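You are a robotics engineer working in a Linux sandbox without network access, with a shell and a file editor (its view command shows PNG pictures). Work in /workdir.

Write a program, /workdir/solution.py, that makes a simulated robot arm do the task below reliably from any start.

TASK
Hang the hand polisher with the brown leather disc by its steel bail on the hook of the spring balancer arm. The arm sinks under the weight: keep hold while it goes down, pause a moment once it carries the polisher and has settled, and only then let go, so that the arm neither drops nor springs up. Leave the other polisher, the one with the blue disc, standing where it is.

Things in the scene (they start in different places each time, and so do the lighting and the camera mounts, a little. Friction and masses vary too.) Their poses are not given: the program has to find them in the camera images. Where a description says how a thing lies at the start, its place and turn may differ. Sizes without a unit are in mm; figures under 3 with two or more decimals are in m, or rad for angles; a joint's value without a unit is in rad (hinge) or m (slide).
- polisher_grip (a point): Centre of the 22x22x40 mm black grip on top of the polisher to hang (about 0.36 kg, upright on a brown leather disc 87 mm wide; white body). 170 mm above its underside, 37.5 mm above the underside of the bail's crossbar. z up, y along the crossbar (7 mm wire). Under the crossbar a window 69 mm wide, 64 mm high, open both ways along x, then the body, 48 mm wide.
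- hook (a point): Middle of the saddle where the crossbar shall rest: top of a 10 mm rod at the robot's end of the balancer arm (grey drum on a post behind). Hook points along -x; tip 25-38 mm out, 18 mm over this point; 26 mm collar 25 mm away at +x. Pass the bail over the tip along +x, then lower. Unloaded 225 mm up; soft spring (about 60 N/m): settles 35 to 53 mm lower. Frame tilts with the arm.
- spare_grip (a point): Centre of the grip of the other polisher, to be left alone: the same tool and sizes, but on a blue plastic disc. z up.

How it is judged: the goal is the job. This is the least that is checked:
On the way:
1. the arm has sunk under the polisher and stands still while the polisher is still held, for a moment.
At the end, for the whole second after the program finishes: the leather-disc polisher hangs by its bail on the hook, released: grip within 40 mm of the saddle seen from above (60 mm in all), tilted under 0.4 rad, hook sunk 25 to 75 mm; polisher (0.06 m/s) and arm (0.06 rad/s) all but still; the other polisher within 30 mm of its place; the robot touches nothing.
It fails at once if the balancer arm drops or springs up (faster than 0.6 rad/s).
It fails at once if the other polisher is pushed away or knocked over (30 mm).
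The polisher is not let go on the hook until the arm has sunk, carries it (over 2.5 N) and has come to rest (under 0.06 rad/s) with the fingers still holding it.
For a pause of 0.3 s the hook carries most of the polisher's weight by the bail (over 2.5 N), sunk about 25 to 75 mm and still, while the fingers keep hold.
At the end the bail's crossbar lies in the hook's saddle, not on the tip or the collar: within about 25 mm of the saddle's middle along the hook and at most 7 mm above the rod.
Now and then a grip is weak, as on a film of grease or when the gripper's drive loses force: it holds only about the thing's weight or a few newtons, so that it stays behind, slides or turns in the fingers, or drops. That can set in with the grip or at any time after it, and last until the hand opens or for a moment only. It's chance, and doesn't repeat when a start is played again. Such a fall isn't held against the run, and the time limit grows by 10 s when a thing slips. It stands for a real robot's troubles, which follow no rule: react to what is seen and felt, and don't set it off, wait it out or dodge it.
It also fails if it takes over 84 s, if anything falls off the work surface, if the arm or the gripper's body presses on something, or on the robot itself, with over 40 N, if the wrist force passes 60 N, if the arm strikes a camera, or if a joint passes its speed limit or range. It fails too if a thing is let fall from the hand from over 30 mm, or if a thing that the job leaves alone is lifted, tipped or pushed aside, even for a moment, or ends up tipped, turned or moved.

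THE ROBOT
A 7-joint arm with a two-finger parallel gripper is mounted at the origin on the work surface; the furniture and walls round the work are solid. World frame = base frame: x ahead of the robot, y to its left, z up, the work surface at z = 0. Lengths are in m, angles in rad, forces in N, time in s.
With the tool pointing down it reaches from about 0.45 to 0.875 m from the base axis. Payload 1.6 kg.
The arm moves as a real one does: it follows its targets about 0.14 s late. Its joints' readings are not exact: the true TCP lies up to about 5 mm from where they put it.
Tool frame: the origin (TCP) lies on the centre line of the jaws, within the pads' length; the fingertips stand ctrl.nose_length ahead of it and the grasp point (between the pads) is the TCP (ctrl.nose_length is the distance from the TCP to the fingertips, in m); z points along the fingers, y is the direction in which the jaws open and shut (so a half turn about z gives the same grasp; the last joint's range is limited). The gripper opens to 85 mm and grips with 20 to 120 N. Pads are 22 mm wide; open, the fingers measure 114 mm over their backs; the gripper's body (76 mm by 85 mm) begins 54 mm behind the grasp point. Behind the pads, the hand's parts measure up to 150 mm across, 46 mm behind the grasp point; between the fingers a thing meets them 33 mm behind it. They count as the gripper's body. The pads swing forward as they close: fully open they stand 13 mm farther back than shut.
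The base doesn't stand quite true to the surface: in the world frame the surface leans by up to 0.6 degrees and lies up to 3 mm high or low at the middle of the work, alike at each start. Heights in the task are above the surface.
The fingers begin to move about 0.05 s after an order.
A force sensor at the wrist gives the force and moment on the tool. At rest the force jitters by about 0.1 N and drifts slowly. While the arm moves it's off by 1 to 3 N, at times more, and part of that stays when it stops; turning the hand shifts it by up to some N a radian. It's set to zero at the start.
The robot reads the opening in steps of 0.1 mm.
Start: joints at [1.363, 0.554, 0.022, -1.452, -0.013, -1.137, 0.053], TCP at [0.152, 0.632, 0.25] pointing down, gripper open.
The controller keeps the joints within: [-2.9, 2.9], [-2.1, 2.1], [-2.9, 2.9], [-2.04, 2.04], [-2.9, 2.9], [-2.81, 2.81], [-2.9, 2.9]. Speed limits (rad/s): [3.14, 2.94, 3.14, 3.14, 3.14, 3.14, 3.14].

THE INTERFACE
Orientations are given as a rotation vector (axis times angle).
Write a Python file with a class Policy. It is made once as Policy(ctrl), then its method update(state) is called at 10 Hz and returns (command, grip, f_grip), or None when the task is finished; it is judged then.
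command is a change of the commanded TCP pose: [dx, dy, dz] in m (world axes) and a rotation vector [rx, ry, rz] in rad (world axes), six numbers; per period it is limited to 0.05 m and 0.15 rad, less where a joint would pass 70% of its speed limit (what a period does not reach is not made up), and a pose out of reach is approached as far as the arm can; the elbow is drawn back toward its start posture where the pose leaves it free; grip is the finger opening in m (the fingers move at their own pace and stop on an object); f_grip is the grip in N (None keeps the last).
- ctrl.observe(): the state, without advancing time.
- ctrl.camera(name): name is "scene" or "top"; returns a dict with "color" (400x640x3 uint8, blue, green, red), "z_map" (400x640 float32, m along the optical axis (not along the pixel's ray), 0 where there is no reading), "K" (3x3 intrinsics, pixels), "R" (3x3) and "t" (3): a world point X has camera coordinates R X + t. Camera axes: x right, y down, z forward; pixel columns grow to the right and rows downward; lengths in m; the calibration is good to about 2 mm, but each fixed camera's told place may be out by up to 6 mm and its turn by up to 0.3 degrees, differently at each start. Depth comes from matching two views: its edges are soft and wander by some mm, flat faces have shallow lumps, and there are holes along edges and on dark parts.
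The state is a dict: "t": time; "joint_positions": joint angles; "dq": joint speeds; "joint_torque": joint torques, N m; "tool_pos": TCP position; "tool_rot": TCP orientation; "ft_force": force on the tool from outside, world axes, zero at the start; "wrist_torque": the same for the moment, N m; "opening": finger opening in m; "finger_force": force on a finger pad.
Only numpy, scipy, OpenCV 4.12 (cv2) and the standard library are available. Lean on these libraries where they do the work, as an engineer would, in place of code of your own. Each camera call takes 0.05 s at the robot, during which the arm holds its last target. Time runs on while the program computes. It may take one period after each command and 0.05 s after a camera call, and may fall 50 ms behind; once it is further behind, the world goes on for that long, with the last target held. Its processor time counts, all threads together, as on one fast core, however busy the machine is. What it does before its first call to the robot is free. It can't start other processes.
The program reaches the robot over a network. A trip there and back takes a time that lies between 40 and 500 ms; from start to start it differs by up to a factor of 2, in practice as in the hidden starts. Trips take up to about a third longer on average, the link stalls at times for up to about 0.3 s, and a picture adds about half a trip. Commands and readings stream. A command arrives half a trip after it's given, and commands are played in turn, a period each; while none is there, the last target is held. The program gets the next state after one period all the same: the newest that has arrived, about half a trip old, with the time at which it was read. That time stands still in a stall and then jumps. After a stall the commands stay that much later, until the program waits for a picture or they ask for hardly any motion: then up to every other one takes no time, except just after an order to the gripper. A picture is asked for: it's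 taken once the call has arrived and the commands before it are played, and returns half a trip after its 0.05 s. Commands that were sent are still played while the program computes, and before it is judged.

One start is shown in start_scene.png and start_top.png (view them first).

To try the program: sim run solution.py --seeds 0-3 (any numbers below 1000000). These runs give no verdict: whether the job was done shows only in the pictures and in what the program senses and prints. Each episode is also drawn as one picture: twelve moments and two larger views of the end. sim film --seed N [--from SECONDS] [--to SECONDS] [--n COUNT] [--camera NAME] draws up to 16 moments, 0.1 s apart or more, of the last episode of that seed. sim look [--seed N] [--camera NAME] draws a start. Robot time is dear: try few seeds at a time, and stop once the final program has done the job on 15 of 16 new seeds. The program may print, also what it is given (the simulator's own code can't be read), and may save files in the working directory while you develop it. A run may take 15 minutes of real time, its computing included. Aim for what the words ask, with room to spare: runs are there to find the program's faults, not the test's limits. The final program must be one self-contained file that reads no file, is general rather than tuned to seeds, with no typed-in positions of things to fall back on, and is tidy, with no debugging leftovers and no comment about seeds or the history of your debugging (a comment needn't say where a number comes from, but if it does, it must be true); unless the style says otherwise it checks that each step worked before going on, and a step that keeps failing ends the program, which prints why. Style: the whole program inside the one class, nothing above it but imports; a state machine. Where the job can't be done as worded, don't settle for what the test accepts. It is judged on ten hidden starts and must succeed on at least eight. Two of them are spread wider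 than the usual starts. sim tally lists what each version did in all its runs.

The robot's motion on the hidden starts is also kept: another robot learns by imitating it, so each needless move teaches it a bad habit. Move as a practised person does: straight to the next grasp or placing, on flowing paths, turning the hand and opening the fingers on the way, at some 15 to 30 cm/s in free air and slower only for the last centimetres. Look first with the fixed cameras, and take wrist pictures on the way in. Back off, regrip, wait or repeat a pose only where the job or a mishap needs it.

View /workdir/start_scene.png

View /workdir/start_top.png

```bash
cd /workdir; ls -la; sim --help; sim run --help; nproc; python3 -V
```

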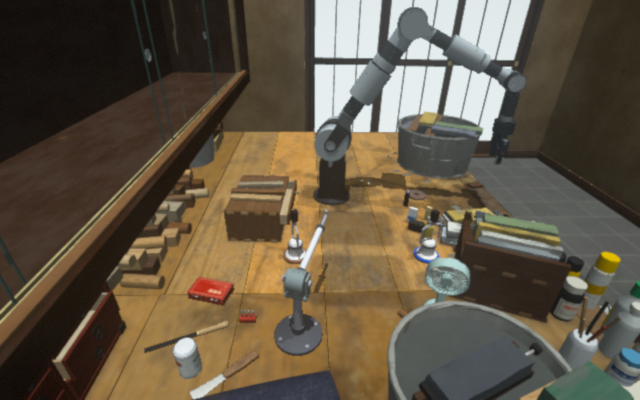

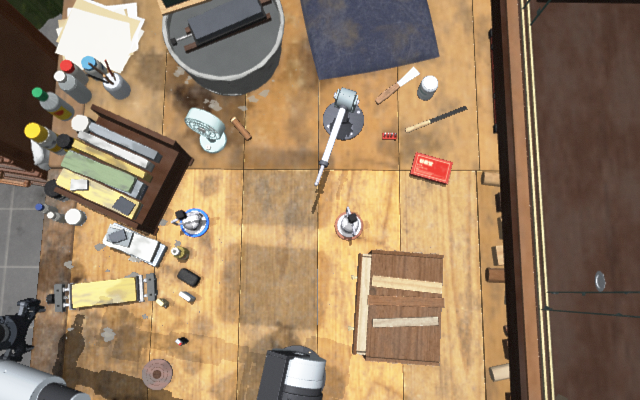

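```text
total 756
drwxr-xr-x  3 agent agent   4096 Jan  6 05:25 .
drwxr-xr-x 23 root  root    4096 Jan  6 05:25 ..
drwxr-xr-x  2 agent agent   4096 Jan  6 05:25 pics
-rw-r--r--  1 agent agent 355123 Jan  1  1970 start_scene.png
-rw-r--r--  1 agent agent 403651 Jan  1  1970 start_top.png
usage: sim [-h] {run,look,film,tally} ...

positional arguments:
  {run,look,film,tally}

options:
  -h, --help            show this help message and exit
usage: sim run [-h] [--seeds SEEDS] [--film] program

positional arguments:
  program

options:
  -h, --help     show this help message and exit
  --seeds SEEDS
  --film
4
Python 3.13.15
```

```bash
cd /workdir; mkdir -p d; cat > cap.py <<'E'
import numpy as np, pickle, time, os
class Policy:
    def __init__(s,ctrl):
        s.c=ctrl
        print([a for a in dir(ctrl) if not a.startswith('_')], ctrl.nose_length)
    def update(s,st):
        d={'st':st}
        for n in ('top','scene'):
            d[n]=s.c.camera(n); print(s.c.observe()['t'])
        for n in ('top','scene'):
            d[n+'2']=s.c.camera(n)
        k=len(os.listdir('d'))
        pickle.dump(d,open(f'd/c{k}.pkl','wb'))
        print(k,st)
        return None
E
sim run cap.py --seeds 0-5; ls d pics; sim tally
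```

```text
seed 0: ran (2.94 s)
  peaks (forces smoothed over 0.04 s; joint_speed as a share of its limit): {'wrist_N': 0.03, 'joint_speed': 0.0}
  printed:
    ['IKError', 'camera', 'nose_length', 'observe'] 0.019
    0.2667
    0.7167
    3 {'t': 0.0, 'joint_positions': array([ 1.36319427,  0.5537126 ,  0.02246904, -1.45253932, -0.01292401,
           -1.13657937,  0.05280523]), 'dq': array([-0.00369029, -0.00150529, -0.00308355, -0.00012384,  0.00168347,
            0.00569333,  0.00062212]), 'joint_torque': array([-1.56822994e-03, -4.53243457e+01, -1.60889111e+00,  1.27651650e+01,
           -5.35028324e-01,  2.33880617e-02,  5.96888592e-02]), 'tool_pos': array([0.15169179, 0.63156156, 0.2498658 ]), 'tool_rot': array([ 2.46668296e+00,  1.94447956e+00, -1.38998873e-03]), 'ft_force': array([0., 0., 0.]), 'wrist_torque': array([-0.00390498, -0.00252589, -0.00587371]), 'finger_force': 0.0, 'opening': 0.085384}
seed 1: ran (3.18 s)
  peaks (forces smoothed over 0.04 s; joint_speed as a share of its limit): {'wrist_N': 0.03, 'joint_speed': 0.0}
  printed:
    ['IKError', 'camera', 'nose_length', 'observe'] 0.019
    0.3167
    0.8167
    2 {'t': 0.0, 'joint_positions': array([ 1.36319767,  0.55371572,  0.0224643 , -1.45254271, -0.01292305,
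           -1.13657037,  0.0527985 ]), 'dq': array([-0.00315442, -0.00014437,  0.00390791,  0.00304634,  0.00214346,
            0.00291175,  0.00167198]), 'joint_torque': array([ 7.13708599e-03, -4.52595699e+01, -1.57775101e+00,  1.28422734e+01,
           -4.77326847e-01,  4.82665140e-02,  5.86746441e-02]), 'tool_pos': array([0.15169209, 0.63156207, 0.2498627 ]), 'tool_rot': array([ 2.46667775e+00,  1.94448691e+00, -1.38553551e-03]), 'ft_force': array([0., 0., 0.]), 'wrist_torque': array([ 0.00579624, -0.01326152,  0.00392356]), 'finger_force': 0.0, 'opening': 0.085384}
seed 2: ran (2.78 s)
  peaks (forces smoothed over 0.04 s; joint_speed as a share of its limit): {'wrist_N': 0.03, 'joint_speed': 0.0}
  printed:
    ['IKError', 'camera', 'nose_length', 'observe'] 0.019
    0.2583
    0.6083
    1 {'t': 0.0, 'joint_positions': array([ 1.36320225,  0.55371584,  0.02246649, -1.45253964, -0.01292675,
           -1.13656764,  0.05280077]), 'dq': array([ 0.00225859,  0.00131773,  0.00214743, -0.00279539,  0.00169109,
            0.00104194,  0.00053922]), 'joint_torque': array([-2.73681050e-03, -4.53190267e+01, -1.67456360e+00,  1.27644585e+01,
           -5.17282297e-01,  2.77843043e-02, -1.03764293e-02]), 'tool_pos': array([0.15168941, 0.63156527, 0.24986383]), 'tool_rot': array([ 2.46667386e+00,  1.94449523e+00, -1.37648855e-03]), 'ft_force': array([0., 0., 0.]), 'wrist_torque': array([ 0.00145976,  0.00761568, -0.00414778]), 'finger_force': 0.0, 'opening': 0.085384}
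seed 3: ran (2.69 s)
  peaks (forces smoothed over 0.04 s; joint_speed as a share of its limit): {'wrist_N': 0.03, 'joint_speed': 0.0}
  printed:
    ['IKError', 'camera', 'nose_length', 'observe'] 0.019
    0.2583
    0.6083
    0 {'t': 0.0, 'joint_positions': array([ 1.36319895,  0.55371523,  0.02246309, -1.45254003, -0.01291847,
           -1.13657216,  0.05280184]), 'dq': array([ 3.45763359e-04,  2.04096842e-03, -7.71823968e-04, -1.94217520e-03,
           -8.43024933e-05, -2.09952680e-03,  6.13379144e-05]), 'joint_torque': array([  0.06302753, -45.29136524,  -1.64074485,  12.70530177,
            -0.51896635,   0.06538181,   0.07219363]), 'tool_pos': array([0.15169089, 0.63156288, 0.24986391]), 'tool_rot': array([ 2.46668543e+00,  1.94448286e+00, -1.38753396e-03]), 'ft_force': array([0., 0., 0.]), 'wrist_torque': array([-0.00385765, -0.00536283, -0.0082007 ]), 'finger_force': 0.0, 'opening': 0.085384}
seed 4: ran (2.68 s)
  peaks (forces smoothed over 0.04 s; joint_speed as a share of its limit): {'wrist_N': 0.03, 'joint_speed': 0.0}
  printed:
    ['IKError', 'camera', 'nose_length', 'observe'] 0.019
    0.2417
    0.5833
    4 {'t': 0.0, 'joint_positions': array([ 1.36319847,  0.55371587,  0.02246552, -1.4525373 , -0.01292234,
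           -1.1365724 ,  0.05279446]), 'dq': array([-1.08528180e-03, -1.61492848e-03, -1.73100155e-03,  7.40414158e-04,
            1.32115437e-03, -6.03897737e-04,  5.18365885e-05]), 'joint_torque': array([ 2.05091166e-02, -4.53714501e+01, -1.66441604e+00,  1.27763376e+01,
           -5.48433673e-01,  1.13060350e-01, -2.60683630e-02]), 'tool_pos': array([0.15169112, 0.63156435, 0.24986456]), 'tool_rot': array([ 2.46667481e+00,  1.94449564e+00, -1.38299919e-03]), 'ft_force': array([0., 0., 0.]), 'wrist_torque': array([ 0.01523211, -0.01094034,  0.01635755]), 'finger_force': 0.0, 'opening': 0.085384}
seed 5: ran (3.12 s)
  peaks (forces smoothed over 0.04 s; joint_speed as a share of its limit): {'wrist_N': 0.03, 'joint_speed': 0.0}
  printed:
    ['IKError', 'camera', 'nose_length', 'observe'] 0.019
    0.2917
    0.75
    5 {'t': 0.0, 'joint_positions': array([ 1.36319921,  0.55371226,  0.02246464, -1.45254522, -0.01292169,
           -1.13657667,  0.05279343]), 'dq': array([-0.00182316, -0.00323597,  0.0010657 , -0.00018096,  0.00153097,
           -0.00449165, -0.00207281]), 'joint_torque': array([ 4.75269480e-02, -4.53871831e+01, -1.60504798e+00,  1.26754858e+01,
           -5.60122623e-01,  1.16973350e-02,  8.61228911e-02]), 'tool_pos': array([0.15169004, 0.63155958, 0.24986393]), 'tool_rot': array([ 2.46666959e+00,  1.94449319e+00, -1.39322516e-03]), 'ft_force': array([0., 0., 0.]), 'wrist_torque': array([-0.00128729,  0.00344566,  0.00552344]), 'finger_force': 0.0, 'opening': 0.085384}
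6 run
d:
c0.pkl
c1.pkl
c2.pkl
c3.pkl
c4.pkl
c5.pkl

pics:
version 1, cap.py: 6 runs, on seeds 0-5; peak wrist force 0 N, highest fall 0 mm, largest shift of a thing to be left alone 0 mm
The program as it stands hasn't run.
```

```bash
cd /workdir; ls -R pics; cat > v.py <<'E'
import pickle,numpy as np,cv2
np.set_printoptions(precision=4,suppress=True)
ims=[]
for k in range(6):
    d=pickle.load(open(f'd/c{k}.pkl','rb'))
    for n in('top','scene'):
        c=d[n]; print(k,n,c['K'][0,0],c['K'][:2,2],-c['R'].T@c['t'],c['R'][2])
    ims.append(np.hstack([d['top']['color'],d['scene']['color']]))
cv2.imwrite('a.png',np.vstack(ims[:3]));cv2.imwrite('b.png',np.vstack(ims[3:]))
E
python3 v.py; python3 -c "import matplotlib"
```

View /workdir/a.png

View /workdir/b.png

```text
pics:
0 top 548.6098638453074 [327.5065 197.3845] [ 0.2414 -0.0677  1.6758] [ 0.1562 -0.0055 -0.9877]
0 scene 340.8783658298421 [321.5547 201.4811] [ 1.3892 -0.0915  0.7901] [-0.8571  0.0222 -0.5147]
1 top 548.6098638453074 [327.5065 197.3845] [ 0.2261 -0.0673  1.6809] [ 0.1681 -0.005  -0.9858]
1 scene 340.8783658298421 [321.5547 201.4811] [ 1.3797 -0.1032  0.7859] [-0.8513  0.0087 -0.5247]
2 top 548.6098638453074 [327.5065 197.3845] [ 0.2399 -0.06    1.652 ] [ 0.1498 -0.0134 -0.9886]
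2 scene 340.8783658298421 [321.5547 201.4811] [ 1.4005 -0.0845  0.7799] [-0.8504  0.017  -0.5259]
3 top 548.6098638453074 [327.5065 197.3845] [ 0.2401 -0.0493  1.6564] [ 0.1719 -0.0093 -0.9851]
3 scene 340.8783658298421 [321.5547 201.4811] [ 1.3844 -0.1029  0.7774] [-0.8642  0.0124 -0.5031]
4 top 548.6098638453074 [327.5065 197.3845] [ 0.2421 -0.0618  1.6486] [ 0.1733 -0.0159 -0.9847]
4 scene 340.8783658298421 [321.5547 201.4811] [ 1.3957 -0.0806  0.8015] [-0.8457 -0.005  -0.5336]
5 top 548.6098638453074 [327.5065 197.3845] [ 0.2165 -0.0614  1.6786] [ 0.1785 -0.0115 -0.9839]
5 scene 340.8783658298421 [321.5547 201.4811] [ 1.3913 -0.0753  0.7784] [-0.8619  0.005  -0.507 ]
Traceback (most recent call last):
  File "<string>", line 1, in <module>
    import matplotlib
ModuleNotFoundError: No module named 'matplotlib'
```

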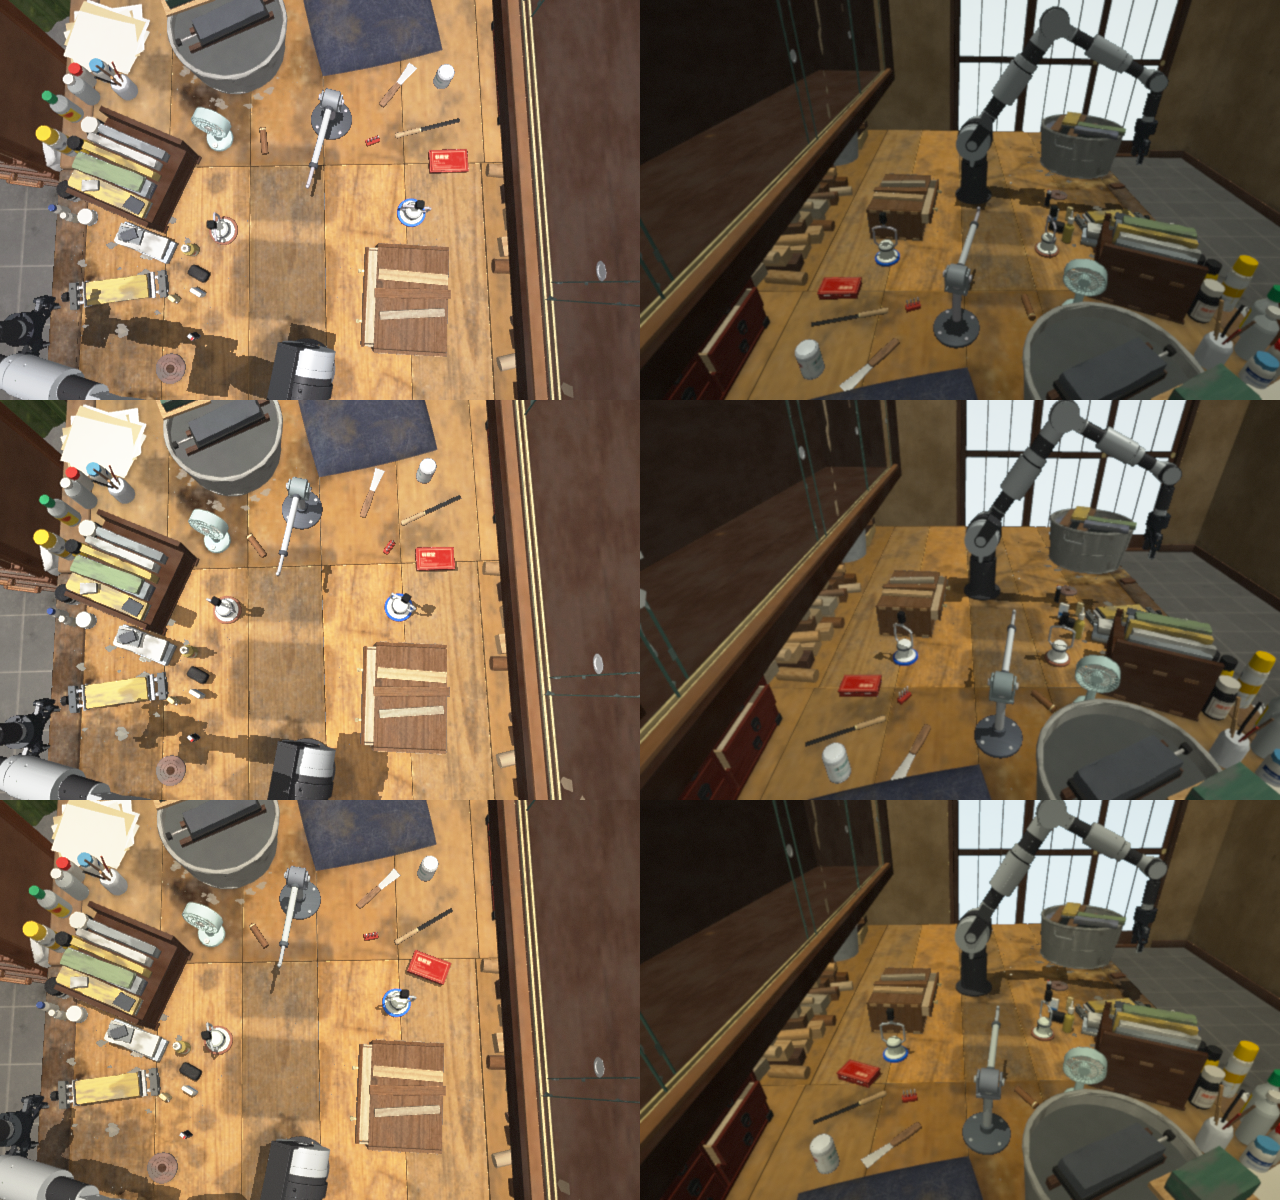

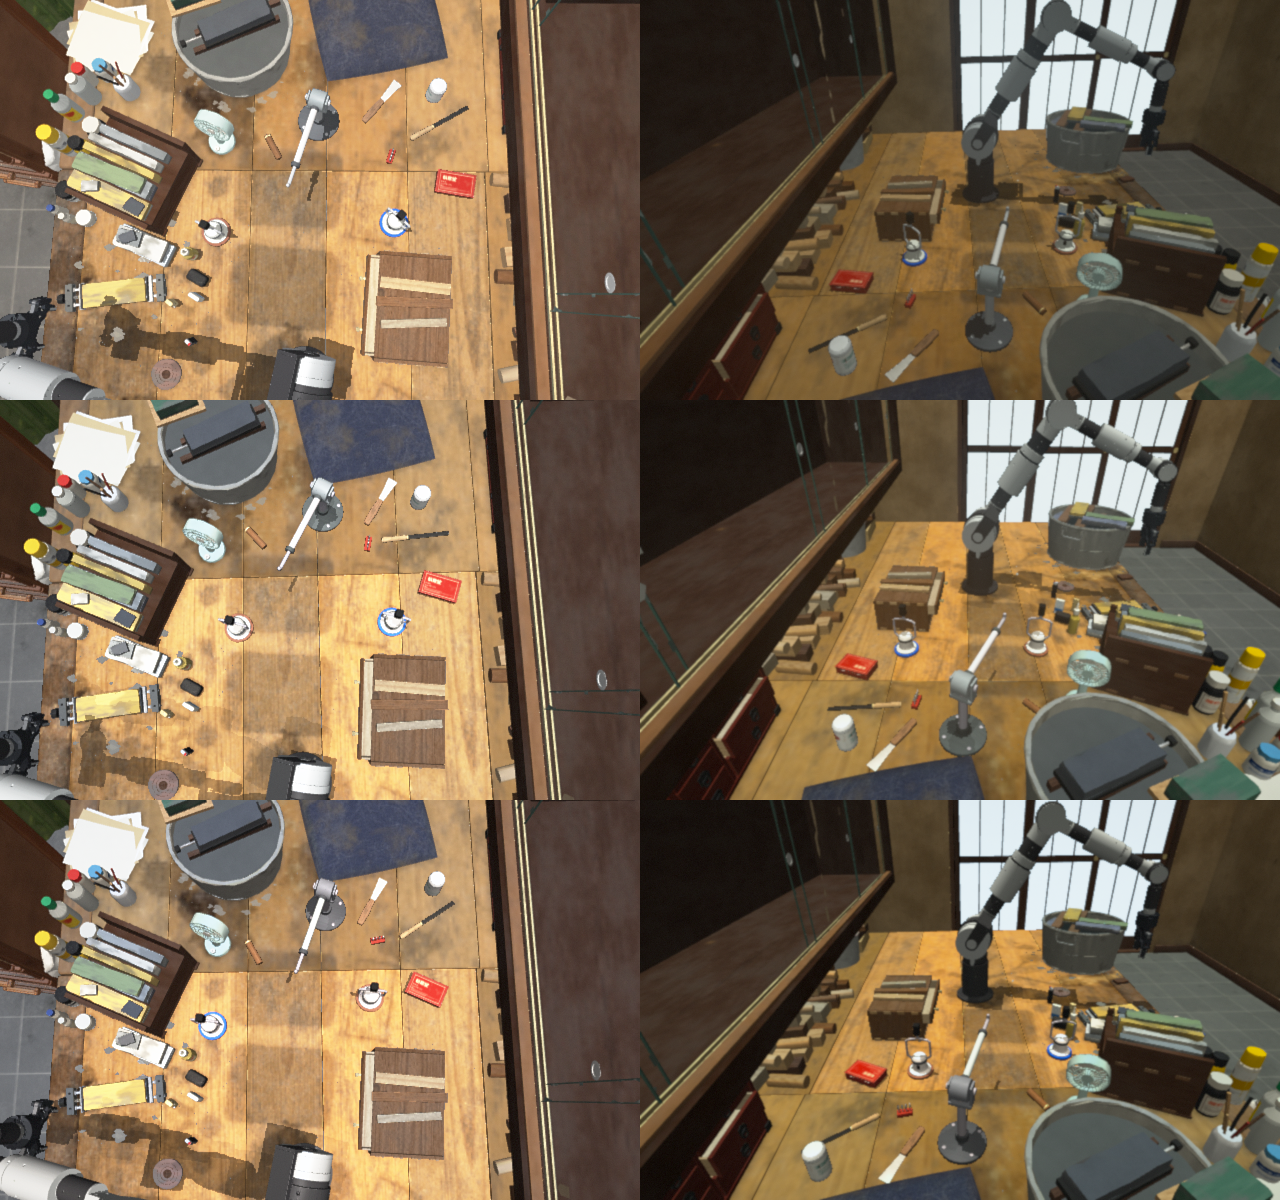

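```bash
cd /workdir; cat > u.py <<'E'
import pickle,numpy as np,cv2
np.set_printoptions(precision=4,suppress=True,linewidth=200)
def load(k): return pickle.load(open(f'd/c{k}.pkl','rb'))
def cloud(c):
    v,u=np.mgrid[:400,:640];z=c['z_map'];K=c['K']
    P=np.stack([(u-K[0,2])/K[0,0]*z,(v-K[1,2])/K[1,1]*z,z],-1)
    return (P-c['t'])@c['R']
def crop(c,u,v,w=30,h=30,s=5,zmax=.3):
    P=cloud(c);H=cv2.applyColorMap(np.clip(P[...,2]/zmax*255,0,255).astype('u1'),cv2.COLORMAP_TURBO);H[c['z_map']==0]=0
    f=lambda I,m:cv2.resize(I[v-h:v+h,u-w:u+w],None,fx=s,fy=s,interpolation=m)
    return np.hstack([f(c['color'],cv2.INTER_CUBIC),f(H,0)])
E
cat > v.py <<'E'
from u import *
r=[]
for k,a,b,c_,e in [(0,(222,228),(407,238),(412,210),(246,242)),(3,(213,230),(425,235),(395,220),(273,246)),(5,(370,195),(280,260),(211,223),(420,238)),(4,(237,227),(397,235),(392,220),(266,238))]:
    d=load(k)
    r.append(np.hstack([crop(d['top'],*a,24,30,5,.22),crop(d['scene'],*b,24,30,5,.22),crop(d['top'],*c_,24,30,5,.22),crop(d['scene'],*e,24,30,5,.22)]))
cv2.imwrite('a.png',np.vstack(r))
r=[]
for k,a,b in [(0,(322,143),(325,275)),(4,(308,125),(335,280))]:
    d=load(k)
    r.append(np.hstack([crop(d['top'],*a,40,75,5,.35),crop(d['scene'],*b,40,75,5,.35)]))
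cv2.imwrite('b.png',np.vstack(r))
E
python3 v.py
```

View /workdir/a.png

View /workdir/b.png

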